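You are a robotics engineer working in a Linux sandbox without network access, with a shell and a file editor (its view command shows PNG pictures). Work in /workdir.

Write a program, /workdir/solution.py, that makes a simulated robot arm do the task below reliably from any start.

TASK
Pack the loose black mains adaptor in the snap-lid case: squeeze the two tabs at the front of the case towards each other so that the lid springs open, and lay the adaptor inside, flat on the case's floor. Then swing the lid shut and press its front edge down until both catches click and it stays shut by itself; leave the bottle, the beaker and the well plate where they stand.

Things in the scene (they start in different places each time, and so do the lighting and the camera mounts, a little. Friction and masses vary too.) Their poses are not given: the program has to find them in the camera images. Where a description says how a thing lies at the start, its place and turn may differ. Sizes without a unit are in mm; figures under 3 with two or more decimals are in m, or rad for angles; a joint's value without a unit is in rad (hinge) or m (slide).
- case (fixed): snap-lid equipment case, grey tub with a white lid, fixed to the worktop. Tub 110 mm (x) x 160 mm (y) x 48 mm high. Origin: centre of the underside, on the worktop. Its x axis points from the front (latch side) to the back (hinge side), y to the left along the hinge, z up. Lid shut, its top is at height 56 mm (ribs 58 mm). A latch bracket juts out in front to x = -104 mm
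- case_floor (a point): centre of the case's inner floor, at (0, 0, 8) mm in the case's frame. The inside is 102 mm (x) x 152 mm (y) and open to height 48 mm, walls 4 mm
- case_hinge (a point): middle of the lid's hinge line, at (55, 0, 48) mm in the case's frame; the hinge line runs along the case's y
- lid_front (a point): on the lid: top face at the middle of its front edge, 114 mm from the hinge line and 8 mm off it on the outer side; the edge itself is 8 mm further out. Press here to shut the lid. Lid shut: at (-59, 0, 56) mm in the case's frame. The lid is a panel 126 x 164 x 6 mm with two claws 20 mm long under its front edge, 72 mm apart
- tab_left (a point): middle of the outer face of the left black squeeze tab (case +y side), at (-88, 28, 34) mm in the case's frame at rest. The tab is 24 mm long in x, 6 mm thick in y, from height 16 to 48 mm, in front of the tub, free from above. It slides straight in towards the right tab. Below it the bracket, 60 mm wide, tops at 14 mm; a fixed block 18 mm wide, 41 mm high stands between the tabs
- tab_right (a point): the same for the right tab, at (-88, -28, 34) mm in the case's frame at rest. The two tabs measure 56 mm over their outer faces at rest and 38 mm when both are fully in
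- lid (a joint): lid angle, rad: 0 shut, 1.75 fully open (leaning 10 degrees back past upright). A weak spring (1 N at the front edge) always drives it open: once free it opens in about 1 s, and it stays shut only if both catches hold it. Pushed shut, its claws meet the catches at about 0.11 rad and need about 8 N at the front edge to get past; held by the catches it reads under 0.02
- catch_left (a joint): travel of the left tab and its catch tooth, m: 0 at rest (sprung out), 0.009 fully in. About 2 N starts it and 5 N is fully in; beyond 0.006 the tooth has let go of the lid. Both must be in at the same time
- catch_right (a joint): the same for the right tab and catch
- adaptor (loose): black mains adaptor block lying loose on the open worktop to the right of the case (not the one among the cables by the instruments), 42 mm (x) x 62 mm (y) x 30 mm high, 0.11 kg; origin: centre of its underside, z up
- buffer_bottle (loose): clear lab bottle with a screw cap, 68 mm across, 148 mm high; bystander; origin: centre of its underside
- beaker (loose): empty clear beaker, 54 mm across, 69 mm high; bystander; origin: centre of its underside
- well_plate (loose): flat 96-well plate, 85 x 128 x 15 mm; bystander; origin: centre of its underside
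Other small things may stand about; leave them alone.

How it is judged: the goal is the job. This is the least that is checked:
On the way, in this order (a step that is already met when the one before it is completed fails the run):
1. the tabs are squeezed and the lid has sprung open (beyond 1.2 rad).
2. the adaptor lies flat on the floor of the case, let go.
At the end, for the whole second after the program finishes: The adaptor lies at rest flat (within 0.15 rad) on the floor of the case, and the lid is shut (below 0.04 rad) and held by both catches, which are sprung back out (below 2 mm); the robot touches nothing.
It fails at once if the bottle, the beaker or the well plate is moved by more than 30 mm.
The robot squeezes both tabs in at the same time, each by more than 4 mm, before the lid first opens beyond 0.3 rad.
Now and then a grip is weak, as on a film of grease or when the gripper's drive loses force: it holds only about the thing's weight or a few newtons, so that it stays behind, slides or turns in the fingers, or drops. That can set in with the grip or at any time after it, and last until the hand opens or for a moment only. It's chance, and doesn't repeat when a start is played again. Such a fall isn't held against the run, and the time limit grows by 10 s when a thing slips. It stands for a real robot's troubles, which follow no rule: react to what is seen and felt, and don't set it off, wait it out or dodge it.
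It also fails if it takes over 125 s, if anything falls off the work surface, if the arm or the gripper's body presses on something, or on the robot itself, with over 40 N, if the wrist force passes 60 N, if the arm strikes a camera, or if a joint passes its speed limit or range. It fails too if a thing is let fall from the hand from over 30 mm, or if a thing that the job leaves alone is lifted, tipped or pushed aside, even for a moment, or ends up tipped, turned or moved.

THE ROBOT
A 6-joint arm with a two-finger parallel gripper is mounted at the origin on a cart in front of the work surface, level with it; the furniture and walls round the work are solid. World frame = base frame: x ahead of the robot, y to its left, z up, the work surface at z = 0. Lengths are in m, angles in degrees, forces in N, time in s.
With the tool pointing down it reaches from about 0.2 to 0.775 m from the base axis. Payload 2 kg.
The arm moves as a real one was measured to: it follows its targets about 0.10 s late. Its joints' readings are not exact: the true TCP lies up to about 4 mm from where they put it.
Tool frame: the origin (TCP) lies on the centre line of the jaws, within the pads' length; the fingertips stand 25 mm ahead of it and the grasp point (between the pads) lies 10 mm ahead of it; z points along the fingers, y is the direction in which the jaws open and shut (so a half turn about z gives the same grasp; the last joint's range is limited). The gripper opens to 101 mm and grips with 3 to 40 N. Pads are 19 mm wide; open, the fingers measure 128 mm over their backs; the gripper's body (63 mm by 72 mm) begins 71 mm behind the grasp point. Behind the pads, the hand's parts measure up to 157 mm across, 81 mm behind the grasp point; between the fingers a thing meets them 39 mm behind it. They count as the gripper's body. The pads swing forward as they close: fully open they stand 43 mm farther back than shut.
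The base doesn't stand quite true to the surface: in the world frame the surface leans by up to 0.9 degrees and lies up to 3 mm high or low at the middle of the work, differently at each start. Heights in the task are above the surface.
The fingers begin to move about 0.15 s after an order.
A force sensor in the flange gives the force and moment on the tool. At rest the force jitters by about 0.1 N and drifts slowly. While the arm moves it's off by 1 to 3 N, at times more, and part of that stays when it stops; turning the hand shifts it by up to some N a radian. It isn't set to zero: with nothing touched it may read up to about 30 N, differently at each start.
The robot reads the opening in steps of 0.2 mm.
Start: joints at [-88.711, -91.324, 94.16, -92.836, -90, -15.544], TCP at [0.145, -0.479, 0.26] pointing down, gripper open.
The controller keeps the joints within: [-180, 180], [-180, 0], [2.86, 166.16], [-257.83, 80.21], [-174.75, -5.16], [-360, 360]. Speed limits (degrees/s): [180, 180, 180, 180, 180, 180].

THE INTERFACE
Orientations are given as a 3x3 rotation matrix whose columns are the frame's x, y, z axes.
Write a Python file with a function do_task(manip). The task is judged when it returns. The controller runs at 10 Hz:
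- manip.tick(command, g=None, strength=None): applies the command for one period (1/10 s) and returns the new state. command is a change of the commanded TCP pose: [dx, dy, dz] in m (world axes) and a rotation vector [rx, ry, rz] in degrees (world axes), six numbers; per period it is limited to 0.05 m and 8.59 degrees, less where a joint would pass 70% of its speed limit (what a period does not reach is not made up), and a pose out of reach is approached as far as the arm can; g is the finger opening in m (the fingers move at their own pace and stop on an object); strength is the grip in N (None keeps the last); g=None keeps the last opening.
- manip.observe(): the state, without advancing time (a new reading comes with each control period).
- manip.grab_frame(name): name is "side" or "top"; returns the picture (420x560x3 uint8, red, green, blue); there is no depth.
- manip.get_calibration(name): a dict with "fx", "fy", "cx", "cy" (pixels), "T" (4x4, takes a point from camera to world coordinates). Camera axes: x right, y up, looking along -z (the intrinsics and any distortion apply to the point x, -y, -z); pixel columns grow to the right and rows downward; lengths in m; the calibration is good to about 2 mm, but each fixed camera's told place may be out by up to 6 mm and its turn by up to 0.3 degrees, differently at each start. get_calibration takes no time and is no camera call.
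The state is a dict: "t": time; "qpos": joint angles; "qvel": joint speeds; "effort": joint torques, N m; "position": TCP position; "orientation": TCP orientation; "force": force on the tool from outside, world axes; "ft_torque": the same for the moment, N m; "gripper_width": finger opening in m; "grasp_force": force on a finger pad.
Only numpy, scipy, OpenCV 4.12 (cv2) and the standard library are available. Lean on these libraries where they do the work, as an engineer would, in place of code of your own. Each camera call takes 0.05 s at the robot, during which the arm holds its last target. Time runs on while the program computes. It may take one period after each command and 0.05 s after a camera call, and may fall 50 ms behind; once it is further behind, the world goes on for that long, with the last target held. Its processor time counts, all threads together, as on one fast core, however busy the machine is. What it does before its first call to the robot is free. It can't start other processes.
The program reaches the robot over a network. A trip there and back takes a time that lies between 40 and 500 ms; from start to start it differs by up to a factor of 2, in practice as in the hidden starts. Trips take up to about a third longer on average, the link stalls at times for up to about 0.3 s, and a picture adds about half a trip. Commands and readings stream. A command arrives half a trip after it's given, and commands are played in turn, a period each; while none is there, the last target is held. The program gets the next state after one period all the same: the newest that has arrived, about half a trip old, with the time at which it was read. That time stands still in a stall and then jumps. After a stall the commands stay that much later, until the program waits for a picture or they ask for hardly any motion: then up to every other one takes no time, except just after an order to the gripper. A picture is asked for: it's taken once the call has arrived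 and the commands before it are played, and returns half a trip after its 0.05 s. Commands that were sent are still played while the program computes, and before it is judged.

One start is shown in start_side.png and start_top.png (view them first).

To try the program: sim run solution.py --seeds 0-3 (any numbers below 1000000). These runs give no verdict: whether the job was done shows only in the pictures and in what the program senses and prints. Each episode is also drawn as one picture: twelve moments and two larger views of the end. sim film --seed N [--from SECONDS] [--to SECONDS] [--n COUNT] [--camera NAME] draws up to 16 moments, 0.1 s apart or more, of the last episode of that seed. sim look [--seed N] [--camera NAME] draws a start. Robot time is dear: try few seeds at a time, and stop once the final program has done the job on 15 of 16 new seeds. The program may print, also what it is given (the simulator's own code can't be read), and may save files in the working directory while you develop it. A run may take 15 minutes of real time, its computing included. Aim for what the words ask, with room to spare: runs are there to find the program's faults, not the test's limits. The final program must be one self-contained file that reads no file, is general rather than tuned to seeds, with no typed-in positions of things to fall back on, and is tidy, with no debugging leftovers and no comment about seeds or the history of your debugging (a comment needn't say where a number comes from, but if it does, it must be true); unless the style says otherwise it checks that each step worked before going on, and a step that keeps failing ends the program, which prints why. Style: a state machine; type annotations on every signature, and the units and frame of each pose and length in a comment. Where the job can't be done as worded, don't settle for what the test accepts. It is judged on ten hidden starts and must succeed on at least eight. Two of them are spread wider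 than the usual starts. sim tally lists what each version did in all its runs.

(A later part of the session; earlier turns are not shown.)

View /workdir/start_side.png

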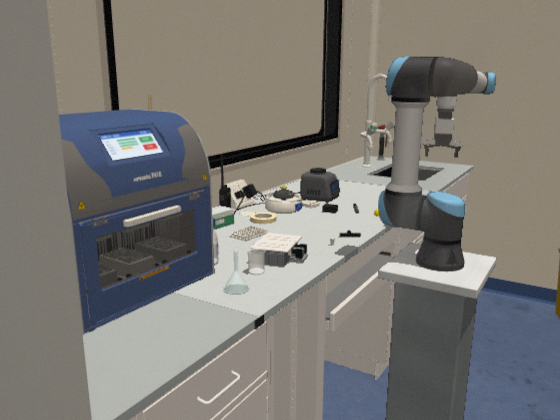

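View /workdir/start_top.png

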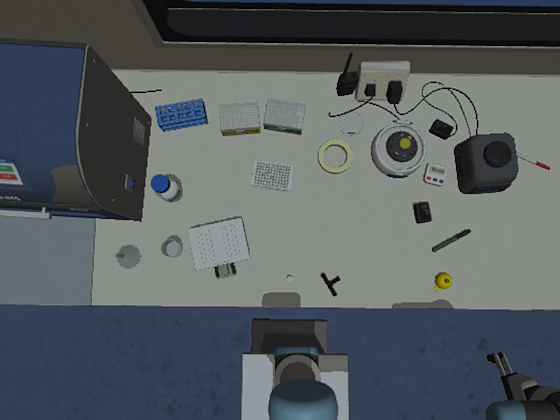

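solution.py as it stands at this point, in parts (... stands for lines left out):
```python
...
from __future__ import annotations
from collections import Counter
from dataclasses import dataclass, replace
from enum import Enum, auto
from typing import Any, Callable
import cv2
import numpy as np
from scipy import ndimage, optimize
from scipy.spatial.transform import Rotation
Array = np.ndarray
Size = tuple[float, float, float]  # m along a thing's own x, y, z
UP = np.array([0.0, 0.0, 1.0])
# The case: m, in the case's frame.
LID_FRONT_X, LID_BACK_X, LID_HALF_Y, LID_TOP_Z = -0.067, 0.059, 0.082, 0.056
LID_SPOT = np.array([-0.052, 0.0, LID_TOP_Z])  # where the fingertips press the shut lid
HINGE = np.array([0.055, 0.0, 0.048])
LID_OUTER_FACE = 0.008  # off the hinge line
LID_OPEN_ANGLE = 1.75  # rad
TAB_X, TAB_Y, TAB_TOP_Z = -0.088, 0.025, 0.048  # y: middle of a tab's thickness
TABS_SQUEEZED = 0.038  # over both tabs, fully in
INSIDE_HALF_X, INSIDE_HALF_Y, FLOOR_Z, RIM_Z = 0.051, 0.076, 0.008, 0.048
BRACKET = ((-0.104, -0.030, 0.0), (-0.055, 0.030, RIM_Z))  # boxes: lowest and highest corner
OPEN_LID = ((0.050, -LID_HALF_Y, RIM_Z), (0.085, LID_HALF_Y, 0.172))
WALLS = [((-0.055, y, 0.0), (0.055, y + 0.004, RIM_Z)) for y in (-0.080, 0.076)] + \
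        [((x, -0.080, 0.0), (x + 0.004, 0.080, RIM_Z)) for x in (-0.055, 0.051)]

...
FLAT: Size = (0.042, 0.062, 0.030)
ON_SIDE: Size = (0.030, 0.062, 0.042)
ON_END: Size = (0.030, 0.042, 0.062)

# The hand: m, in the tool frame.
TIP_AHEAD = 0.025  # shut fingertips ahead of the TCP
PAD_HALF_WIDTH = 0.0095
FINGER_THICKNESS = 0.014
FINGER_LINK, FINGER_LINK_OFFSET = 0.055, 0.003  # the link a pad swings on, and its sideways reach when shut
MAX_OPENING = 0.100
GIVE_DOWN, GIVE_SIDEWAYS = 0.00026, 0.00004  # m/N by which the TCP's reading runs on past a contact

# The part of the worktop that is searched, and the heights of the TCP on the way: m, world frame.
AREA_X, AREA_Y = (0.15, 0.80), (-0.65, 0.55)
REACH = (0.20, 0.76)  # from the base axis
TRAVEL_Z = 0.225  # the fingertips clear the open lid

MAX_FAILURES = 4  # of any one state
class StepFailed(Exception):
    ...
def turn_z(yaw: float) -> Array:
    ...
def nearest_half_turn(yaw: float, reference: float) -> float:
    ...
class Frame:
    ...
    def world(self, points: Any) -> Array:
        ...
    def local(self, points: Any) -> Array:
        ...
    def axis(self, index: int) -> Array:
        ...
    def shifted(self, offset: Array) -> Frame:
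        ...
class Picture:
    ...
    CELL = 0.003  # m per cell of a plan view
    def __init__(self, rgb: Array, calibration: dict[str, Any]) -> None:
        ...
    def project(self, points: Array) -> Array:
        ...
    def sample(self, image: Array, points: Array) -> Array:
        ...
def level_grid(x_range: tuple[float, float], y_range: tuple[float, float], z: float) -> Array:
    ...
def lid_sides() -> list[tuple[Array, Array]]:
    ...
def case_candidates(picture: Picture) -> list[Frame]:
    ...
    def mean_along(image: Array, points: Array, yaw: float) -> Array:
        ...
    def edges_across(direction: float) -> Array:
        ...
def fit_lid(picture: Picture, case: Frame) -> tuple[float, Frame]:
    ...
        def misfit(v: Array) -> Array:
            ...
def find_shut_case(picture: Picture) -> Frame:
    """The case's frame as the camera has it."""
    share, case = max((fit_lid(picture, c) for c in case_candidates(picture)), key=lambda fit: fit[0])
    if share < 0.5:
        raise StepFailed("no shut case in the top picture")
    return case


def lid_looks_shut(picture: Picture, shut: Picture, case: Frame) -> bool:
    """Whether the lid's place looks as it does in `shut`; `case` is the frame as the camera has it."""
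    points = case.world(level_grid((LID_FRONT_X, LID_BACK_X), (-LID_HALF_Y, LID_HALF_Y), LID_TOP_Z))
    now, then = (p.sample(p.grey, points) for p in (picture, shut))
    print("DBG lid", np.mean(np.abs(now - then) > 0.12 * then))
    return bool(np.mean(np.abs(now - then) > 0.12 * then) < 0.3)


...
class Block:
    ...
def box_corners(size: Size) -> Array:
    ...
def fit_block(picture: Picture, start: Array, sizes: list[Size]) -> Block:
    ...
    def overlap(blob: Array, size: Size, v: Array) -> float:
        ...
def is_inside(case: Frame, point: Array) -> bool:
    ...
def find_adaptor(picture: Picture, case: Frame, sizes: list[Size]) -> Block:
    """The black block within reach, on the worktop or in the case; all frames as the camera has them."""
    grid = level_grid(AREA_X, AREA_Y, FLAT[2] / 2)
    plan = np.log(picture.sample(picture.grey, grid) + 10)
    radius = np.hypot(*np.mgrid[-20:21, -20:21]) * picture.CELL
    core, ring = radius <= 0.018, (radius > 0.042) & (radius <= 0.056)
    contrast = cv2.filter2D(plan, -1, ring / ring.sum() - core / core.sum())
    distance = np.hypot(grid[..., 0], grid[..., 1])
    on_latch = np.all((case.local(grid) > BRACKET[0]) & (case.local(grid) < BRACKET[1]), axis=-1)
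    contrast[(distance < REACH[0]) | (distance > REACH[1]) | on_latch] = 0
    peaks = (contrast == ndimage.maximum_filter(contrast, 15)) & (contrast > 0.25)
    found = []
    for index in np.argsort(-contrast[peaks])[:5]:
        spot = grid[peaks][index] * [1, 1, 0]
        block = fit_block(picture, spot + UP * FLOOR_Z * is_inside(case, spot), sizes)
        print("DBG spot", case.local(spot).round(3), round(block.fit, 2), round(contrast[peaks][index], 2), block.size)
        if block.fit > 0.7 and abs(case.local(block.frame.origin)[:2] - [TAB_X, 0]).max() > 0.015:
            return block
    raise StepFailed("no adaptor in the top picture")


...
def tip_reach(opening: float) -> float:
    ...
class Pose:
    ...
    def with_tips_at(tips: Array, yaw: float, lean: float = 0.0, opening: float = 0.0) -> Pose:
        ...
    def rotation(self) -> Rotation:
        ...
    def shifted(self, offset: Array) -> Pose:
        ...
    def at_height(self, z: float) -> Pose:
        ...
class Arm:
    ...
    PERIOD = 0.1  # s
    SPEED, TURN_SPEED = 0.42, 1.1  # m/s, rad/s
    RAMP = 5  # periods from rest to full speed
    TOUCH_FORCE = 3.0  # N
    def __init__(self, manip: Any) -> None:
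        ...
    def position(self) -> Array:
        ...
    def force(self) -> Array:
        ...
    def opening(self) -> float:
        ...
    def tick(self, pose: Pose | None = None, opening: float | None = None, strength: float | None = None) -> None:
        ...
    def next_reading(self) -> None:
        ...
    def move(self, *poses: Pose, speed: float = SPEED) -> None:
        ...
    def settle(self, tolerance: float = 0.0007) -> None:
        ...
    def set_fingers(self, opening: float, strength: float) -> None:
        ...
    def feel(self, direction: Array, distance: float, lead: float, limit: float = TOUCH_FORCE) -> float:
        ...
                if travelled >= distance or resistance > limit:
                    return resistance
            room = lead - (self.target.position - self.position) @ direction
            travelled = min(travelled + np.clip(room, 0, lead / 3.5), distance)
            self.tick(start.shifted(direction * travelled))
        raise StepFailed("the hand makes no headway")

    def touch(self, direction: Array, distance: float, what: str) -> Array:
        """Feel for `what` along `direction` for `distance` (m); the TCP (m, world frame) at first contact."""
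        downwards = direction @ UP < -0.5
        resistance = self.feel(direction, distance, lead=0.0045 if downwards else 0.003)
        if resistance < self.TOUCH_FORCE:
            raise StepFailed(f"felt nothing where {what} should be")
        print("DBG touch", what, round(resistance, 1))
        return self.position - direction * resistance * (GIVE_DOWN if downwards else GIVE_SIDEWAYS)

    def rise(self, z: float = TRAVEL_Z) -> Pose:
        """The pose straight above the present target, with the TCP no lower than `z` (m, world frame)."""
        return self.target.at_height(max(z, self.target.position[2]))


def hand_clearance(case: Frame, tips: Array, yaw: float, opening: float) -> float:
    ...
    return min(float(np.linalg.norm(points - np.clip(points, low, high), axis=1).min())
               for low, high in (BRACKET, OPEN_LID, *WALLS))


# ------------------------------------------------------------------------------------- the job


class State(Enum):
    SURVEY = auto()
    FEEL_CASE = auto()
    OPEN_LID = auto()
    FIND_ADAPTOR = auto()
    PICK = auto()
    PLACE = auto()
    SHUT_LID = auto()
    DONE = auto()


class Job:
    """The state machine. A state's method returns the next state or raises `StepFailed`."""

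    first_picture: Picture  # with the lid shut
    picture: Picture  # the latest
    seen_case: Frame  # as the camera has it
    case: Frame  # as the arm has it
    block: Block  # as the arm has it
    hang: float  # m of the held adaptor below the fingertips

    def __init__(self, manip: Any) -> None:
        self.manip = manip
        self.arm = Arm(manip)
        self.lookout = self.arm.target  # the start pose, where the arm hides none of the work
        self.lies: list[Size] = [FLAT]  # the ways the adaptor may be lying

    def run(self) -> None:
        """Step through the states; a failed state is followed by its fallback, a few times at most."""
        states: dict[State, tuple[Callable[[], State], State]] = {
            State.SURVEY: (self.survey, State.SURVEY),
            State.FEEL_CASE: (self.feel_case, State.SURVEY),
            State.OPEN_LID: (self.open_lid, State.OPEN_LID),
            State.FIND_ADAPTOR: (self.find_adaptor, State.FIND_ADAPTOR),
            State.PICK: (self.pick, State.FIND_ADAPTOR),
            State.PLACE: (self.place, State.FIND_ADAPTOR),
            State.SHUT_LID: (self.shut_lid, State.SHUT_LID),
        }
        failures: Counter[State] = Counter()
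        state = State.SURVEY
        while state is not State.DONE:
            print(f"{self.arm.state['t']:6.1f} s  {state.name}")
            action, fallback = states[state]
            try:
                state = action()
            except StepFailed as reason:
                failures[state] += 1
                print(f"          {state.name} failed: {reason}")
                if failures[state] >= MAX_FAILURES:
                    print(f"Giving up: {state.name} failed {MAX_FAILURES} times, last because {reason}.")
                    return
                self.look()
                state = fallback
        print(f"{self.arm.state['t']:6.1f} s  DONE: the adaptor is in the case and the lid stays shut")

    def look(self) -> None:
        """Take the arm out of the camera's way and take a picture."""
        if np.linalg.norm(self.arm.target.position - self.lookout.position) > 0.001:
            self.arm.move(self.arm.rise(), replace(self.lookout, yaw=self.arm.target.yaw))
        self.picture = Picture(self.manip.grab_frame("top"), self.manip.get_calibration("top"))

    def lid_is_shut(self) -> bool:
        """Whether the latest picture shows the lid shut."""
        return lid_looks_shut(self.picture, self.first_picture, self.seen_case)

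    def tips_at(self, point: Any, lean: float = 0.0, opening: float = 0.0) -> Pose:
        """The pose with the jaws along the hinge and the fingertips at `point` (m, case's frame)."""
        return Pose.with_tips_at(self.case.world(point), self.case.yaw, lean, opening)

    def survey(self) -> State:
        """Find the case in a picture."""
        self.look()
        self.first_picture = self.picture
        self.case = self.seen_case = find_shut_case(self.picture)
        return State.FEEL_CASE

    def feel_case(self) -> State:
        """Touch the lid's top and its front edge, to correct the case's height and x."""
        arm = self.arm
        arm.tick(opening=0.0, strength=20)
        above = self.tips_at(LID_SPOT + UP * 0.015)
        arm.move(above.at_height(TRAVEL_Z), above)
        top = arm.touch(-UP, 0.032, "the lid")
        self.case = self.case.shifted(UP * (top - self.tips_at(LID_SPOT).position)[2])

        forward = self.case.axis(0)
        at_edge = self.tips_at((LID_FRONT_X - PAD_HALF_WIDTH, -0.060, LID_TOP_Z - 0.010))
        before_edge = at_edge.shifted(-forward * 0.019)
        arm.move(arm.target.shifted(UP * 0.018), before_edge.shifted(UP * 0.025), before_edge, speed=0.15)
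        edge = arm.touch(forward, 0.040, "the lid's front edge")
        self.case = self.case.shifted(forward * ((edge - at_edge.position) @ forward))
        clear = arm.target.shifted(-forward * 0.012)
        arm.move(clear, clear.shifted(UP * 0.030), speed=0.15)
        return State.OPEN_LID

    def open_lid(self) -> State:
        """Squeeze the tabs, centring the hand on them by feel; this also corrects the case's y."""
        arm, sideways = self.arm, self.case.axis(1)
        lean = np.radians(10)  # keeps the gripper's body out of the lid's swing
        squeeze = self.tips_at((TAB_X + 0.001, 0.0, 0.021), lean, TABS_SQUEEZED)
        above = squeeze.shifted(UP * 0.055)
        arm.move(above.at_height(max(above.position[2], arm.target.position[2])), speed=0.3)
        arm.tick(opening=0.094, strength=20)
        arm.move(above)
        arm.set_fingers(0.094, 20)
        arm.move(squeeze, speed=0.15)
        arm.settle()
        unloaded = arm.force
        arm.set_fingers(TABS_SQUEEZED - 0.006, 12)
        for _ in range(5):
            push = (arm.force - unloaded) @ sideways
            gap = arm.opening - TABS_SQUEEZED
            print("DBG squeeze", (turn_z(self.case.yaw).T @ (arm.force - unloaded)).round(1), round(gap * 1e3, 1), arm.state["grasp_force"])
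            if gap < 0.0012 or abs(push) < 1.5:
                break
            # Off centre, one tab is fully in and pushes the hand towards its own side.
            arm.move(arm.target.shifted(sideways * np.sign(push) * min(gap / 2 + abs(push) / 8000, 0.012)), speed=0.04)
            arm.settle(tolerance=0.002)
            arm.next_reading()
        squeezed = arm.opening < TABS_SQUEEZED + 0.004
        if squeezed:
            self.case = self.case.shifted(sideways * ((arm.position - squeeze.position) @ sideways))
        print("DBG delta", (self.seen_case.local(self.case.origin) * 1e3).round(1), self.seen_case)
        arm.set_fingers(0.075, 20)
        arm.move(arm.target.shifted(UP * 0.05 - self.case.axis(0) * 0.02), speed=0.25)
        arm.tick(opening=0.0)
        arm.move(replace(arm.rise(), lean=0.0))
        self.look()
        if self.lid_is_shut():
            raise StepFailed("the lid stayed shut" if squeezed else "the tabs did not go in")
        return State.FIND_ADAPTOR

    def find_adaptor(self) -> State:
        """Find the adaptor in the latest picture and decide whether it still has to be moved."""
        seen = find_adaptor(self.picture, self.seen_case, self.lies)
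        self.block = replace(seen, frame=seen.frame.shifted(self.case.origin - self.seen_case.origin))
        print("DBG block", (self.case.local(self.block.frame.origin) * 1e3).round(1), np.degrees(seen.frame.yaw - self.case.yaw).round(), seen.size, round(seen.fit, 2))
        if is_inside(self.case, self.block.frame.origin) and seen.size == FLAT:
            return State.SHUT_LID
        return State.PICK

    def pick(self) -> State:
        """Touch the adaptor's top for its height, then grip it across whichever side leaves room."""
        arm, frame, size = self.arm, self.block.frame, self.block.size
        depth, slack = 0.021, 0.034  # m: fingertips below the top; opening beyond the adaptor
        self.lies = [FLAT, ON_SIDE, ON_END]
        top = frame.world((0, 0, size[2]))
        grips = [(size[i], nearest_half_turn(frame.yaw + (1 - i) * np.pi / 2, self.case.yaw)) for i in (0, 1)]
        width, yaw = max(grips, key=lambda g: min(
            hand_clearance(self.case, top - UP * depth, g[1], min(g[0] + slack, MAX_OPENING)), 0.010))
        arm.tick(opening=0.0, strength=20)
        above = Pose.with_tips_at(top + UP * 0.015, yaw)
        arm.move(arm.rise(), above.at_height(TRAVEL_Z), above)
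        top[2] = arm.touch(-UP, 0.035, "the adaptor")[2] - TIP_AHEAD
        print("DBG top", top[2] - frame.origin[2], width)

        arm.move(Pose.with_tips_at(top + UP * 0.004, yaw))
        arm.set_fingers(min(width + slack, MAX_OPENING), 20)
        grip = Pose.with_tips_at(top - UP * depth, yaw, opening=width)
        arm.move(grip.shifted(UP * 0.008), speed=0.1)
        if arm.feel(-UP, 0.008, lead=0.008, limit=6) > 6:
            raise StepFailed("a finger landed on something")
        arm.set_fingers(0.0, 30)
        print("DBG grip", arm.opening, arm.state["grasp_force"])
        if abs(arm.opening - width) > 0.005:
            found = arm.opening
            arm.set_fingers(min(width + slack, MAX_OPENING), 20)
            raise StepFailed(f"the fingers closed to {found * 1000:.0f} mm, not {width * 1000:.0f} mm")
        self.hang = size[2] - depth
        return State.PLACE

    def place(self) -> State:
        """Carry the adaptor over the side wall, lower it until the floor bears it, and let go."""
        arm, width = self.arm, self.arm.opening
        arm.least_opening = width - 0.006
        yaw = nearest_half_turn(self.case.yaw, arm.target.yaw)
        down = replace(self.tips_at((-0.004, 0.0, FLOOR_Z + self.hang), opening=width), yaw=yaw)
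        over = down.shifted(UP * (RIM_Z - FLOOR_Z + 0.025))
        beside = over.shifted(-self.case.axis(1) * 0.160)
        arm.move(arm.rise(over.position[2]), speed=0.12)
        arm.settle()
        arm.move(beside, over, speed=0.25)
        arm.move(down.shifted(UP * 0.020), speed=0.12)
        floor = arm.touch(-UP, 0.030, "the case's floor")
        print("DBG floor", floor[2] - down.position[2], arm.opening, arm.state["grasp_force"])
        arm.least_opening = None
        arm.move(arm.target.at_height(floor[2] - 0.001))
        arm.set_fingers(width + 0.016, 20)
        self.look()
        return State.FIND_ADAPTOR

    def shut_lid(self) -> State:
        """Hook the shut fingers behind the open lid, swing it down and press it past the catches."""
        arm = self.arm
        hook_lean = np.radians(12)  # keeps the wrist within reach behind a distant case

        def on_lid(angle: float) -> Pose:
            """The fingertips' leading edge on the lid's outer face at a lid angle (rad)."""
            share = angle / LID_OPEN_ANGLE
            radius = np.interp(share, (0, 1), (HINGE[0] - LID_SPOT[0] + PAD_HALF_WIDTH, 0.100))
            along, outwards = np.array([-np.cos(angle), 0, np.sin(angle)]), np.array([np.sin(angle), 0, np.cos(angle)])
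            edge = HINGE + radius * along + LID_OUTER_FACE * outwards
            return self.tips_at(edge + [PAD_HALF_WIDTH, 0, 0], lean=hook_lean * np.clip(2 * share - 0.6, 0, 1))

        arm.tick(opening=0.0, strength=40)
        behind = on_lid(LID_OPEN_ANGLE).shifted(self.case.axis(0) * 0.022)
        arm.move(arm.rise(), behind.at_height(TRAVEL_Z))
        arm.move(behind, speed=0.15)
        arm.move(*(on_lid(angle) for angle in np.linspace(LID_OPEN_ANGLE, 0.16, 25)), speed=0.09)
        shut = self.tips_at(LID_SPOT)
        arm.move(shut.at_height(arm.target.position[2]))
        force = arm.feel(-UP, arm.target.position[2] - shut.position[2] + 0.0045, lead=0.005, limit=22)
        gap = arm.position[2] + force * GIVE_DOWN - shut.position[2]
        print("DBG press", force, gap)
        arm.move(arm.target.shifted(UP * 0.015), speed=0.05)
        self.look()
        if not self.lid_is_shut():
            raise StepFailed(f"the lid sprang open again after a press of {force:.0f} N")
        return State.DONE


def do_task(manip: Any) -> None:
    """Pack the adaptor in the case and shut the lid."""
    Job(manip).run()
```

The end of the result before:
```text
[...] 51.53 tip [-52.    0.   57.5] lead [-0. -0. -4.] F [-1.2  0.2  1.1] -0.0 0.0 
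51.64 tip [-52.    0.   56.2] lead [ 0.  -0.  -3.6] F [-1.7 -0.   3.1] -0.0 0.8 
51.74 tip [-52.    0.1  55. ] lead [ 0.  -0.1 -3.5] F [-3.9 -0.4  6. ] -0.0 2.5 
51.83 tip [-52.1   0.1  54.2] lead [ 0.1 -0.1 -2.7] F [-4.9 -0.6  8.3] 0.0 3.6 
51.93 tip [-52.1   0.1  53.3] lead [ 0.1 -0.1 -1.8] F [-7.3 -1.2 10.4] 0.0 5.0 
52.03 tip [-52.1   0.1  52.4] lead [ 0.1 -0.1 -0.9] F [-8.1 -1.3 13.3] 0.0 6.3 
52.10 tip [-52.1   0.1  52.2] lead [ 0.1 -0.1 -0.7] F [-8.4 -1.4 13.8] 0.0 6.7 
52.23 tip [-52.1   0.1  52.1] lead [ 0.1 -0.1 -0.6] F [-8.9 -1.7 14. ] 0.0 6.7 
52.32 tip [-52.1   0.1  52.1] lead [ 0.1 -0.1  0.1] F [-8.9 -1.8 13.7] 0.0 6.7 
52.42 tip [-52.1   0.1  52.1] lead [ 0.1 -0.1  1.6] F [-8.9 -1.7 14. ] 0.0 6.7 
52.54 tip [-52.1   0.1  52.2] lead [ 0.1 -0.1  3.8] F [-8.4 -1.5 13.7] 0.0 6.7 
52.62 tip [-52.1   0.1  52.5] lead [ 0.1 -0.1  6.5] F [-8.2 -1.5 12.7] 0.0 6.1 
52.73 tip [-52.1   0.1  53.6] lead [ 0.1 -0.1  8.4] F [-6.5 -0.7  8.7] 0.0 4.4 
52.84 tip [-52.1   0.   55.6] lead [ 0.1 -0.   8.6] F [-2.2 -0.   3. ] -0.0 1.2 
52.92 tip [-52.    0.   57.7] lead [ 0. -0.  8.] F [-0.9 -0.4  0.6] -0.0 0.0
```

```bash
cd /workdir; python3 - <<'E'
s=open('solution.py').read()
def rep(a,b):
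    global s
    assert s.count(a)==1,(a,s.count(a)); s=s.replace(a,b)
rep("TABS_SQUEEZED = 0.038  # over both tabs, fully in","TABS_SQUEEZED = 0.037  # finger opening with both tabs fully in and the pads compressed\nLID_GIVE = 0.00026  # m/N by which the shut lid yields to a press")
rep("GIVE_DOWN, GIVE_SIDEWAYS = 0.00026, 0.00004  # m/N by which the TCP's reading runs on past a contact\n","")
rep("if share < 0.5:","if share < 0.4:")
rep("""    print("DBG lid", np.mean(np.abs(now - then) > 0.12 * then))
    return bool(np.mean(np.abs(now - then) > 0.12 * then) < 0.3)""","""    print("DBG lid", np.mean(np.abs(now - then) > 0.06 * then))
    return bool(np.mean(np.abs(now - then) > 0.06 * then) < 0.25)""")
rep("block.fit > 0.7 and","block.fit > 0.65 and")
a=s.index("    def touch(self"); b=s.index("    def rise(self")
s=s[:a]+'''    def touch(self, direction: Array, distance: float, lead: float, what: str) -> float:
        """Like `feel`, but `what` has to be there; the hand stays pressed on it with the force (N) returned."""
        resistance = self.feel(direction, distance, lead)
        if resistance < self.TOUCH_FORCE:
            raise StepFailed(f"felt nothing where {what} should be")
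        print("DBG touch", what, round(resistance, 1))
        return resistance

    def hard_lead(self) -> float:
        """The lead (m) for coming down on something rigid: the arm is stiffer the nearer the hand is to the base."""
        return 0.008 * float(np.sum(self.target.position[:2] ** 2))

'''+s[b:]
a=s.index("class State(Enum)")
s=s[:a]+'''class State(Enum):
    SURVEY = auto()
    FEEL_CASE = auto()
    SQUEEZE_TABS = auto()
    CHECK_OPEN = auto()
    FIND_ADAPTOR = auto()
    GAUGE_ADAPTOR = auto()
    PICK = auto()
    CARRY = auto()
    SET_DOWN = auto()
    SHUT_LID = auto()
    CHECK_SHUT = auto()
    DONE = auto()


class Job:
    """The state machine. A state's method returns the next state or raises `StepFailed`."""

    GRIP_DEPTH = 0.019  # m of the fingertips below the adaptor's top
    GRIP_FORCE = 30.0  # N

    first_picture: Picture  # with the lid shut
    seen_case: Frame  # as the camera has it
    case: Frame  # as the arm has it
    block: Block  # as the arm has it
    grip_width: float  # m, the side of the adaptor that is between the fingers
    release: Pose  # where the held adaptor should meet the case's floor

    def __init__(self, manip: Any) -> None:
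        self.manip = manip
        self.arm = Arm(manip)
        self.lookout = self.arm.target  # the start pose, where the arm hides none of the work
        self.lies: list[Size] = [FLAT]  # the ways the adaptor may be lying
        self.laid_flat = False  # whether it was felt to come down flat on the case's floor

    def run(self) -> None:
        """Step through the states; a failed state is followed by its fallback, a few times at most."""
        states: dict[State, tuple[Callable[[], State], State]] = {
            State.SURVEY: (self.survey, State.SURVEY),
            State.FEEL_CASE: (self.feel_case, State.SURVEY),
            State.SQUEEZE_TABS: (self.squeeze_tabs, State.SQUEEZE_TABS),
            State.CHECK_OPEN: (self.check_open, State.SQUEEZE_TABS),
            State.FIND_ADAPTOR: (self.locate_adaptor, State.FIND_ADAPTOR),
            State.GAUGE_ADAPTOR: (self.gauge_adaptor, State.FIND_ADAPTOR),
            State.PICK: (self.pick, State.FIND_ADAPTOR),
            State.CARRY: (self.carry, State.FIND_ADAPTOR),
            State.SET_DOWN: (self.set_down, State.FIND_ADAPTOR),
            State.SHUT_LID: (self.shut_lid, State.CHECK_SHUT),
            State.CHECK_SHUT: (self.check_shut, State.FIND_ADAPTOR),
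        }
        failures: Counter[State] = Counter()
        state = State.SURVEY
        while state is not State.DONE:
            print(f"{self.arm.state['t']:6.1f} s  {state.name}")
            action, fallback = states[state]
            try:
                state = action()
            except StepFailed as reason:
                failures[state] += 1
                print(f"          {state.name} failed: {reason}")
                if failures[state] >= MAX_FAILURES:
                    print(f"Giving up: {state.name} failed {MAX_FAILURES} times, last because {reason}.")
                    return
                still_holding = self.arm.least_opening is not None
                state = State.CARRY if still_holding else fallback
        print(f"{self.arm.state['t']:6.1f} s  DONE: the adaptor is in the case and the lid stays shut")

    def look(self) -> Picture:
        """Take the arm out of the camera's way and take a picture."""
        arm = self.arm
        if np.linalg.norm(arm.target.position - self.lookout.position) > 0.001:
            arm.move(arm.rise(), replace(self.lookout, yaw=arm.target.yaw))
        return Picture(self.manip.grab_frame("top"), self.manip.get_calibration("top"))

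    def tips_at(self, point: Any, lean: float = 0.0, opening: float = 0.0) -> Pose:
        """The pose with the jaws along the hinge and the fingertips at `point` (m, case's frame)."""
        return Pose.with_tips_at(self.case.world(point), self.case.yaw, lean, opening)

    def survey(self) -> State:
        """Find the case in a picture."""
        self.first_picture = self.look()
        self.case = self.seen_case = find_shut_case(self.first_picture)
        return State.FEEL_CASE

    def feel_case(self) -> State:
        """Touch the lid's top and its front edge, to correct the case's height and x."""
        arm = self.arm
        arm.tick(opening=0.0, strength=20)
        on_top = self.tips_at(LID_SPOT)
        arm.move(on_top.at_height(TRAVEL_Z), on_top.shifted(UP * 0.013))
        force = arm.touch(-UP, 0.030, lead=0.0045, what="the lid")
        self.case = self.case.shifted(UP * (arm.position[2] + force * LID_GIVE - on_top.position[2]))

        forward = self.case.axis(0)
        at_edge = self.tips_at((LID_FRONT_X - PAD_HALF_WIDTH, -0.060, LID_TOP_Z - 0.010))
        before_edge = at_edge.shifted(-forward * 0.019)
        arm.move(arm.target.shifted(UP * 0.018), before_edge.shifted(UP * 0.025), before_edge, speed=0.15)
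        arm.touch(forward, 0.040, lead=0.0035, what="the lid's front edge")
        self.case = self.case.shifted(forward * ((arm.position - at_edge.position) @ forward - 0.0005))
        clear = arm.target.shifted(-forward * 0.012)
        arm.move(clear, clear.shifted(UP * 0.030), speed=0.15)
        return State.SQUEEZE_TABS

    def squeeze_tabs(self) -> State:
        """Squeeze the tabs, centring the hand on them by feel; this also corrects the case's y."""
        arm, sideways = self.arm, self.case.axis(1)
        lean = np.radians(10)  # keeps the gripper's body out of the lid's swing
        wide, strength = 0.092, 12  # m, N
        squeeze = self.tips_at((TAB_X + 0.001, 0.0, 0.022), lean, TABS_SQUEEZED)
        above = squeeze.shifted(UP * 0.050)
        arm.tick(opening=wide, strength=strength)
        arm.move(arm.rise(above.position[2]), above.at_height(max(above.position[2], arm.target.position[2])))
        arm.set_fingers(wide, strength)
        arm.move(squeeze, speed=0.15)
        arm.settle()
        unloaded = arm.force
        arm.set_fingers(TABS_SQUEEZED - 0.006, strength)
        try:
            for _ in range(5):
                push = (arm.force - unloaded) @ sideways
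                gap = arm.opening - TABS_SQUEEZED
                print("DBG squeeze", (turn_z(self.case.yaw).T @ (arm.force - unloaded)).round(1), round(gap * 1e3, 1), round(arm.state["grasp_force"], 1))
                if gap < 0.0015 or abs(push) < 1.5:
                    break
                # Off centre, one tab is fully in and pushes the hand towards its own side.
                shift = np.sign(push) * min(gap / 2 + 0.001, 0.012)
                arm.move(arm.target.shifted(sideways * shift), speed=0.04)
                arm.settle(tolerance=0.002)
                arm.next_reading()
            opening, off_centre = arm.opening, (arm.position - squeeze.position) @ sideways
        finally:
            arm.set_fingers(0.075, strength)
            arm.move(arm.target.shifted(UP * 0.05 - self.case.axis(0) * 0.02), speed=0.25)
        self.case = self.case.shifted(sideways * off_centre)
        print("DBG delta", (self.seen_case.local(self.case.origin) * 1e3).round(1), self.seen_case.origin.round(3), np.degrees(self.case.yaw).round(1))
        if opening > TABS_SQUEEZED + 0.004:
            raise StepFailed(f"the tabs only went in to {opening * 1000:.0f} mm")
        return State.CHECK_OPEN

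    def check_open(self) -> State:
        """See that the lid has sprung open."""
        if lid_looks_shut(self.look(), self.first_picture, self.seen_case):
            raise StepFailed("the lid stayed shut")
        return State.FIND_ADAPTOR

    def locate_adaptor(self) -> State:
        """Find the adaptor in a picture and decide whether it still has to be moved."""
        seen = find_adaptor(self.look(), self.seen_case, self.lies)
        self.block = replace(seen, frame=seen.frame.shifted(self.case.origin - self.seen_case.origin))
        print("DBG block", (self.case.local(self.block.frame.origin) * 1e3).round(1), np.degrees(seen.frame.yaw - self.case.yaw).round(), seen.size, round(seen.fit, 2))
        if not is_inside(self.case, self.block.frame.origin):
            return State.PICK
        return State.SHUT_LID if self.laid_flat and seen.size == FLAT else State.GAUGE_ADAPTOR

    def gauge_adaptor(self) -> State:
        """The adaptor is in the case but may not be flat: feel how high it stands."""
        arm, block = self.arm, self.block
        x, y, _ = self.case.local(block.frame.origin)
        footprint = self.case.local(block.frame.world(box_corners(block.size)))
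        near_wall = np.any(np.abs(footprint[:, :2]) > [INSIDE_HALF_X - 0.002, INSIDE_HALF_Y - 0.002])
        highest = ON_END[2] + 0.004 if near_wall or block.size == ON_END else ON_SIDE[2] + 0.004
        above = self.tips_at((min(x, 0.018), y, FLOOR_Z + highest))  # x: the gripper's body clears the lid
        arm.tick(opening=0.0, strength=20)
        arm.move(above.at_height(TRAVEL_Z), above)
        arm.touch(-UP, highest - FLAT[2] + 0.006, arm.hard_lead(), what="the adaptor")
        height = self.case.local(arm.position)[2] - TIP_AHEAD - FLOOR_Z
        print("DBG height", height)
        arm.move(arm.target.shifted(UP * 0.020), speed=0.15)
        size = min((FLAT, ON_SIDE, ON_END), key=lambda s: abs(s[2] - height))
        if size == FLAT:
            return State.SHUT_LID
        self.block = replace(block, size=size)
        return State.PICK

    def pick(self) -> State:
        """Grip the adaptor from above, across whichever side leaves the fingers room."""
        arm, frame, size = self.arm, self.block.frame, self.block.size
        self.lies, self.laid_flat = [FLAT, ON_END], False  # the silhouette cannot tell ON_SIDE from FLAT
        tips = frame.world((0, 0, size[2] - self.GRIP_DEPTH))
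        # A flat adaptor is best held by its width; any other by its longer side, to be tipped over.
        options = [(size[i], nearest_half_turn(frame.yaw + (1 - i) * np.pi / 2, self.case.yaw), size[i] + slack)
                   for i in ((0, 1) if size == FLAT else (1, 0)) for slack in (0.032, 0.016)]
        width, yaw, opening = max(options, key=lambda o: min(hand_clearance(self.case, tips, o[1], o[2]), 0.004))
        grip = Pose.with_tips_at(tips, yaw, opening=width)
        level_with_top = self.GRIP_DEPTH + tip_reach(opening) - tip_reach(width)
        guarded = max(level_with_top + 0.002, 0.002)
        arm.tick(opening=opening, strength=self.GRIP_FORCE)
        if np.linalg.norm((grip.position - arm.target.position)[:2]) > 0.010:
            arm.move(arm.rise(), grip.at_height(TRAVEL_Z), grip.shifted(UP * 0.060))
        else:
            arm.move(arm.rise(grip.position[2] + 0.060), grip.shifted(UP * 0.060))
        arm.set_fingers(opening, self.GRIP_FORCE)
        arm.move(grip.shifted(UP * guarded), speed=0.2)
        if arm.feel(-UP, guarded, 1.4 * arm.hard_lead()) > arm.TOUCH_FORCE:
            raise StepFailed("a finger landed on something")
        arm.set_fingers(0.020, self.GRIP_FORCE)
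        arm.next_reading()
        found, force = arm.opening, arm.state["grasp_force"]
        print("DBG grip", found, force, opening)
        if abs(found - width) < 0.005:
            self.grip_width, arm.least_opening = width, found - 0.006
            return State.CARRY
        arm.set_fingers(opening, self.GRIP_FORCE)
        if size == FLAT and abs(found - ON_SIDE[0]) < 0.004:
            self.block = replace(self.block, size=ON_SIDE)
            return State.PICK
        raise StepFailed(f"the fingers closed to {found * 1000:.0f} mm, not {width * 1000:.0f} mm")

    def release_pose(self) -> Pose:
        """Where the held adaptor meets the floor: a flat one as it is; another tipped past its balance,
        or, if it is held by the wrong side for that, turned to where the fingers can take it anew."""
        size, width = self.block.size, self.grip_width
        tipped = size != FLAT and width == size[1]
        turned = size != FLAT and not tipped
        lean = np.radians(50) if tipped else 0.0
        height = size[2] * np.cos(lean) + size[0] * np.sin(lean)
        centre = np.array([0.008 if tipped else -0.004, 0.0, FLOOR_Z + height / 2])
        tips = centre - np.array([np.sin(lean), 0, -np.cos(lean)]) * (size[2] / 2 - self.GRIP_DEPTH)
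        yaw = nearest_half_turn(self.case.yaw + turned * np.pi / 2, self.arm.target.yaw)
        return Pose.with_tips_at(self.case.world(tips), yaw, lean * np.sign(np.cos(yaw - self.case.yaw)), width)

    def carry(self) -> State:
        """Lift the adaptor and bring it over the floor, coming in from the side to keep clear of the lid."""
        arm = self.arm
        self.release = self.release_pose()
        lift = RIM_Z - FLOOR_Z + 0.022
        over = self.release.shifted(UP * lift)
        upright = self.tips_at((0, 0, FLOOR_Z + lift + self.block.size[2] - self.GRIP_DEPTH), opening=self.grip_width)
        side = self.case.local(arm.target.position)[1]
        arm.move(arm.rise(upright.position[2]), speed=0.12)
        arm.settle()
        print("DBG lifted", arm.opening, arm.state["grasp_force"])
        staging = replace(upright, yaw=over.yaw).shifted(self.case.axis(1) * np.clip(side, -0.160, 0.160) - self.case.axis(0) * 0.004)
        arm.move(staging, replace(upright, yaw=over.yaw), over, speed=0.25)
        return State.SET_DOWN

    def set_down(self) -> State:
        """Lower the adaptor until the floor bears it, and let go."""
        arm = self.arm
        # From this high on it is done by feel: the adaptor may have slid down or dropped under the fingertips.
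        guarded = self.GRIP_DEPTH + 0.006
        arm.move(self.release.shifted(UP * guarded), speed=0.12)
        arm.touch(-UP, guarded + 0.011, arm.hard_lead(), what="the case's floor")
        early = arm.position[2] - self.release.position[2]
        print("DBG floor", round(early, 4), arm.opening, arm.state["grasp_force"])
        arm.least_opening = None
        arm.tick(arm.target.at_height(arm.position[2] + 0.0003))
        arm.set_fingers(self.grip_width + 0.016, self.GRIP_FORCE)
        if arm.target.lean:
            arm.move(arm.target.shifted(UP * 0.060), speed=0.15)
        self.laid_flat = self.block.size == FLAT and self.grip_width == FLAT[0] and early < 0.010
        return State.FIND_ADAPTOR

    def shut_lid(self) -> State:
        """Hook the shut fingers behind the open lid, swing it down and press it past the catches."""
        arm = self.arm
        hook_lean = np.radians(12)  # keeps the wrist within reach behind a distant case

        def on_lid(angle: float) -> Pose:
            """The fingertips' leading edge on the lid's outer face at a lid angle (rad)."""
            share = angle / LID_OPEN_ANGLE
            radius = np.interp(share, (0, 1), (HINGE[0] - LID_SPOT[0] + PAD_HALF_WIDTH, 0.100))
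            along, outwards = np.array([-np.cos(angle), 0, np.sin(angle)]), np.array([np.sin(angle), 0, np.cos(angle)])
            edge = HINGE + radius * along + LID_OUTER_FACE * outwards
            return self.tips_at(edge + [PAD_HALF_WIDTH, 0, 0], lean=hook_lean * np.clip(2 * share - 0.6, 0, 1))

        arm.tick(opening=0.0, strength=40)
        behind = on_lid(LID_OPEN_ANGLE).shifted(self.case.axis(0) * 0.022)
        arm.move(arm.rise(), behind.at_height(TRAVEL_Z))
        swing = [on_lid(angle) for angle in np.linspace(LID_OPEN_ANGLE, 0.22, 25)]
        standoff, overtravel = 0.016, 0.0045  # m above and below the shut lid's top
        shut = self.tips_at(LID_SPOT)
        arm.move(behind, *swing, shut.shifted(UP * standoff), speed=0.09)
        force = arm.feel(-UP, standoff + overtravel, lead=0.0045, limit=24)
        gap = arm.position[2] - shut.position[2]
        print("DBG press", round(force, 1), round(gap, 4))
        arm.move(arm.target.shifted(UP * 0.015), speed=0.05)
        if gap > 0.0:
            raise StepFailed(f"the lid stopped {gap * 1000:.0f} mm short under {force:.0f} N")
        return State.CHECK_SHUT

    def check_shut(self) -> State:
        """See that the lid stays shut with the hand gone; its spring opens it unless the catches hold."""
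        if not lid_looks_shut(self.look(), self.first_picture, self.seen_case):
            self.laid_flat = False
            raise StepFailed("the lid sprang open again")
        return State.DONE


def do_task(manip: Any) -> None:
    """Pack the adaptor in the case and shut the lid."""
    Job(manip).run()
'''
open('solution.py','w').write(s)
E
cat solution.py dev_tail.py > dev.py; sim run dev.py --seeds 1-6
```

```text
seed 1: ran (63.52 s, 0.18 s of it while the program computed)
  peaks (forces smoothed over 0.04 s; joint_speed as a share of its limit): {'wrist_N': 28.14, 'joint_speed': 0.57}
  printed:
       0.0 s  SURVEY
       0.0 s  FEEL_CASE
    DBG touch the lid 13.1
    DBG touch the lid's front edge 5.3
      13.4 s  SQUEEZE_TABS
    DBG squeeze [ -7.8 -15.3  12.2] 12.9 8.0
    DBG squeeze [-4.7 -6.4 13.5] 1.5 8.0
    DBG squeeze [-4.8 -1.8 13.7] 0.0 8.1
    DBG delta [ 0.9 -9.6 -0.6] [0.572 0.236 0.   ] 15.4
      21.5 s  CHECK_OPEN
    DBG lid 0.9874458874458875
      24.0 s  FIND_ADAPTOR
    DBG spot [-0.25  -0.514  0.   ] 0.91 1.39 (0.042, 0.062, 0.03)
    DBG block [-251.1 -520.7    0. ] 30.0 (0.042, 0.062, 0.03) 0.91
      24.0 s  PICK
    DBG grip 0.041326999999999996 30.735674500465393 0.07400000000000001
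      31.9 s  CARRY
    DBG lifted 0.041326999999999996 30.26874840259552
      36.6 s  SET_DOWN
    DBG touch the case's floor 9.0
    DBG floor -0.0013 0.041326999999999996 31.26343846321106
      44.6 s  FIND_ADAPTOR
    DBG spot [-0.295 -0.261  0.   ] 0.44 1.02 (0.03, 0.042, 0.062)
    DBG spot [-0.007  0.004  0.   ] 0.92 1.02 (0.042, 0.062, 0.03)
    DBG block [-4.1  1.7  8. ] 91.0 (0.042, 0.062, 0.03) 0.92
      47.4 s  SHUT_LID
    DBG press 14.3 -0.0038
      58.8 s  CHECK_SHUT
    DBG lid 0.0004329004329004329
      61.4 s  DONE: the adaptor is in the case and the lid stays shut
    LOG d/r182416.pkl
seed 2: ran (52.9 s, 0.17 s of it while the program computed)
  peaks (forces smoothed over 0.04 s; joint_speed as a share of its limit): {'wrist_N': 24.36, 'joint_speed': 0.37}
  printed:
       0.0 s  SURVEY
       0.0 s  FEEL_CASE
    DBG touch the lid 13.7
    DBG touch the lid's front edge 19.4
      10.8 s  SQUEEZE_TABS
    DBG squeeze [-7.6 -9.6 12.5] 5.3 8.1
    DBG squeeze [-6.7 -4.  13.5] 0.0 8.1
    DBG delta [-4.7 -4.2 -1.5] [ 0.584 -0.029  0.   ] -14.2
      17.0 s  CHECK_OPEN
    DBG lid 0.9878787878787879
      19.1 s  FIND_ADAPTOR
    DBG spot [-0.099 -0.155  0.   ] 0.93 1.44 (0.042, 0.062, 0.03)
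    DBG block [ -94.1 -150.     0. ] 156.0 (0.042, 0.062, 0.03) 0.93
      19.1 s  PICK
    DBG grip 0.041139999999999996 28.46124529838562 0.07400000000000001
      26.3 s  CARRY
    DBG lifted 0.041139999999999996 28.47822278738022
      30.0 s  SET_DOWN
    DBG touch the case's floor 17.8
    DBG floor 0.002 0.041139999999999996 30.316604375839233
      36.5 s  FIND_ADAPTOR
    DBG spot [-0.005 -0.001  0.   ] 0.83 1.06 (0.042, 0.062, 0.03)
    DBG block [-2.4 -1.4  8. ] 91.0 (0.042, 0.062, 0.03) 0.83
      38.9 s  SHUT_LID
    DBG press 13.3 -0.004
      48.9 s  CHECK_SHUT
    DBG lid 0.0008658008658008658
      51.1 s  DONE: the adaptor is in the case and the lid stays shut
    LOG d/r182248.pkl
seed 3: ran (53.54 s, 0.22 s of it while the program computed)
  peaks (forces smoothed over 0.04 s; joint_speed as a share of its limit): {'wrist_N': 24.64, 'joint_speed': 0.41}
  printed:
       0.0 s  SURVEY
       0.0 s  FEEL_CASE
    DBG touch the lid 13.9
    DBG touch the lid's front edge 22.5
      11.3 s  SQUEEZE_TABS
    DBG squeeze [-7.4  8.8 13.1] 4.0 7.9
    DBG squeeze [-6.2  3.5 13.9] 0.0 7.9
    DBG delta [-1.3  3.2 -3.3] [0.574 0.02  0.   ] 3.0
      17.5 s  CHECK_OPEN
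    DBG lid 0.990909090909091
      19.7 s  FIND_ADAPTOR
    DBG spot [-0.148 -0.233  0.   ] 0.88 1.31 (0.042, 0.062, 0.03)
    DBG block [-152.7 -238.2    0. ] 169.0 (0.042, 0.062, 0.03) 0.88
      19.7 s  PICK
    DBG grip 0.041513999999999995 26.490247092879144 0.07400000000000001
      26.9 s  CARRY
    DBG lifted 0.041326999999999996 28.120602835479076
      30.8 s  SET_DOWN
    DBG touch the case's floor 24.9
    DBG floor 0.0036 0.041326999999999996 29.90716614340272
      37.1 s  FIND_ADAPTOR
    DBG spot [-0.001 -0.001  0.   ] 0.89 1.18 (0.042, 0.062, 0.03)
    DBG block [-7.8  1.1  8. ] 87.0 (0.042, 0.062, 0.03) 0.89
      39.6 s  SHUT_LID
    DBG press 14.2 -0.0039
      49.4 s  CHECK_SHUT
    DBG lid 0.0
      51.7 s  DONE: the adaptor is in the case and the lid stays shut
    LOG d/r182229.pkl
seed 4: ran (56.76 s, 0.18 s of it while the program computed)
  peaks (forces smoothed over 0.04 s; joint_speed as a share of its limit): {'wrist_N': 30.47, 'joint_speed': 0.43}
  printed:
       0.0 s  SURVEY
       0.0 s  FEEL_CASE
    DBG touch the lid 12.1
    DBG touch the lid's front edge 19.5
      12.3 s  SQUEEZE_TABS
    DBG squeeze [-7.8 -7.3 13.8] 2.6 7.8
    DBG squeeze [-7.  -1.4 13.5] 0.0 8.0
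    DBG delta [ 5.7 -2.4  2.7] [0.526 0.032 0.   ] -14.7
      18.5 s  CHECK_OPEN
    DBG lid 0.9489177489177489
      20.7 s  FIND_ADAPTOR
    DBG spot [ 0.051 -0.32   0.   ] 0.88 1.43 (0.042, 0.062, 0.03)
    DBG block [  44.7 -322.2    0. ] 154.0 (0.042, 0.062, 0.03) 0.88
      20.7 s  PICK
    DBG grip 0.041326999999999996 30.190792679786682 0.07400000000000001
      27.9 s  CARRY
    DBG lifted 0.041326999999999996 29.626046419143677
      31.5 s  SET_DOWN
    DBG touch the case's floor 11.7
    DBG floor -0.0009 0.041326999999999996 30.874162316322327
      40.2 s  FIND_ADAPTOR
    DBG spot [ 0.002 -0.001  0.   ] 0.91 1.21 (0.042, 0.062, 0.03)
    DBG block [-6.2  0.2  8. ] 88.0 (0.042, 0.062, 0.03) 0.91
      42.5 s  SHUT_LID
    DBG press 15.5 -0.004
      52.6 s  CHECK_SHUT
    DBG lid 0.0
      54.8 s  DONE: the adaptor is in the case and the lid stays shut
    LOG d/r182336.pkl
seed 5: ran (52.57 s, 0.18 s of it while the program computed)
  peaks (forces smoothed over 0.04 s; joint_speed as a share of its limit): {'wrist_N': 30.69, 'joint_speed': 0.42}
  printed:
       0.0 s  SURVEY
       0.0 s  FEEL_CASE
    DBG touch the lid 12.5
    DBG touch the lid's front edge 19.8
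      11.6 s  SQUEEZE_TABS
    DBG squeeze [-7.2 -6.9 12.8] 0.4 8.2
    DBG delta [ 0.8 -0.6 -0.5] [0.56  0.124 0.   ] -7.5
      16.6 s  CHECK_OPEN
    DBG lid 0.9701298701298702
      19.0 s  FIND_ADAPTOR
    DBG spot [-0.138 -0.346  0.   ] 0.93 1.4 (0.042, 0.062, 0.03)
    DBG block [-146.9 -341.8    0. ] 109.0 (0.042, 0.062, 0.03) 0.93
      19.0 s  PICK
    DBG grip 0.041139999999999996 27.443344295024872 0.07400000000000001
      26.1 s  CARRY
    DBG lifted 0.041139999999999996 28.540306091308594
      29.7 s  SET_DOWN
    DBG touch the case's floor 31.4
    DBG floor 0.0043 0.041139999999999996 31.73561453819275
      35.8 s  FIND_ADAPTOR
    DBG spot [ 0.001 -0.     0.   ] 0.9 1.13 (0.042, 0.062, 0.03)
    DBG block [-6.5  2.   8. ] 92.0 (0.042, 0.062, 0.03) 0.9
      38.4 s  SHUT_LID
    DBG press 14.4 -0.0039
      48.3 s  CHECK_SHUT
    DBG lid 0.0
      50.8 s  DONE: the adaptor is in the case and the lid stays shut
    LOG d/r182899.pkl
seed 6: ran (52.14 s, 0.16 s of it while the program computed)
  peaks (forces smoothed over 0.04 s; joint_speed as a share of its limit): {'wrist_N': 21.55, 'joint_speed': 0.51}
  printed:
       0.0 s  SURVEY
       0.0 s  FEEL_CASE
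    DBG touch the lid 11.5
    DBG touch the lid's front edge 15.9
      10.7 s  SQUEEZE_TABS
    DBG squeeze [-5.6  3.6 11.3] -0.3 9.8
    DBG delta [-2.5  0.3  2.4] [0.57  0.026 0.   ] -4.1
      15.9 s  CHECK_OPEN
    DBG lid 0.9567099567099567
      18.1 s  FIND_ADAPTOR
    DBG spot [ 0.053 -0.276  0.   ] 0.95 0.87 (0.042, 0.062, 0.03)
    DBG block [  52.1 -279.2    0. ] 33.0 (0.042, 0.062, 0.03) 0.95
      18.1 s  PICK
    DBG grip 0.041139999999999996 31.128355264663696 0.07400000000000001
      24.7 s  CARRY
    DBG lifted 0.041139999999999996 30.71348547935486
      28.2 s  SET_DOWN
    DBG touch the case's floor 22.3
    DBG floor 0.001 0.041139999999999996 33.031970858573914
      35.2 s  FIND_ADAPTOR
    DBG spot [-0.009  0.002  0.   ] 0.95 0.71 (0.042, 0.062, 0.03)
    DBG block [-5.2  1.   8. ] 90.0 (0.042, 0.062, 0.03) 0.95
      37.6 s  SHUT_LID
    DBG press 13.2 -0.004
      47.9 s  CHECK_SHUT
    DBG lid 0.0
      50.2 s  DONE: the adaptor is in the case and the lid stays shut
    LOG d/r183019.pkl
seed 1 drawn, picture: /workdir/pics/film_10_1.png
seed 2 drawn, picture: /workdir/pics/film_10_2.png
seed 3 drawn, picture: /workdir/pics/film_10_3.png
seed 4 drawn, picture: /workdir/pics/film_10_4.png
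seed 5 drawn, picture: /workdir/pics/film_10_5.png
seed 6 drawn, picture: /workdir/pics/film_10_6.png
6 run
```

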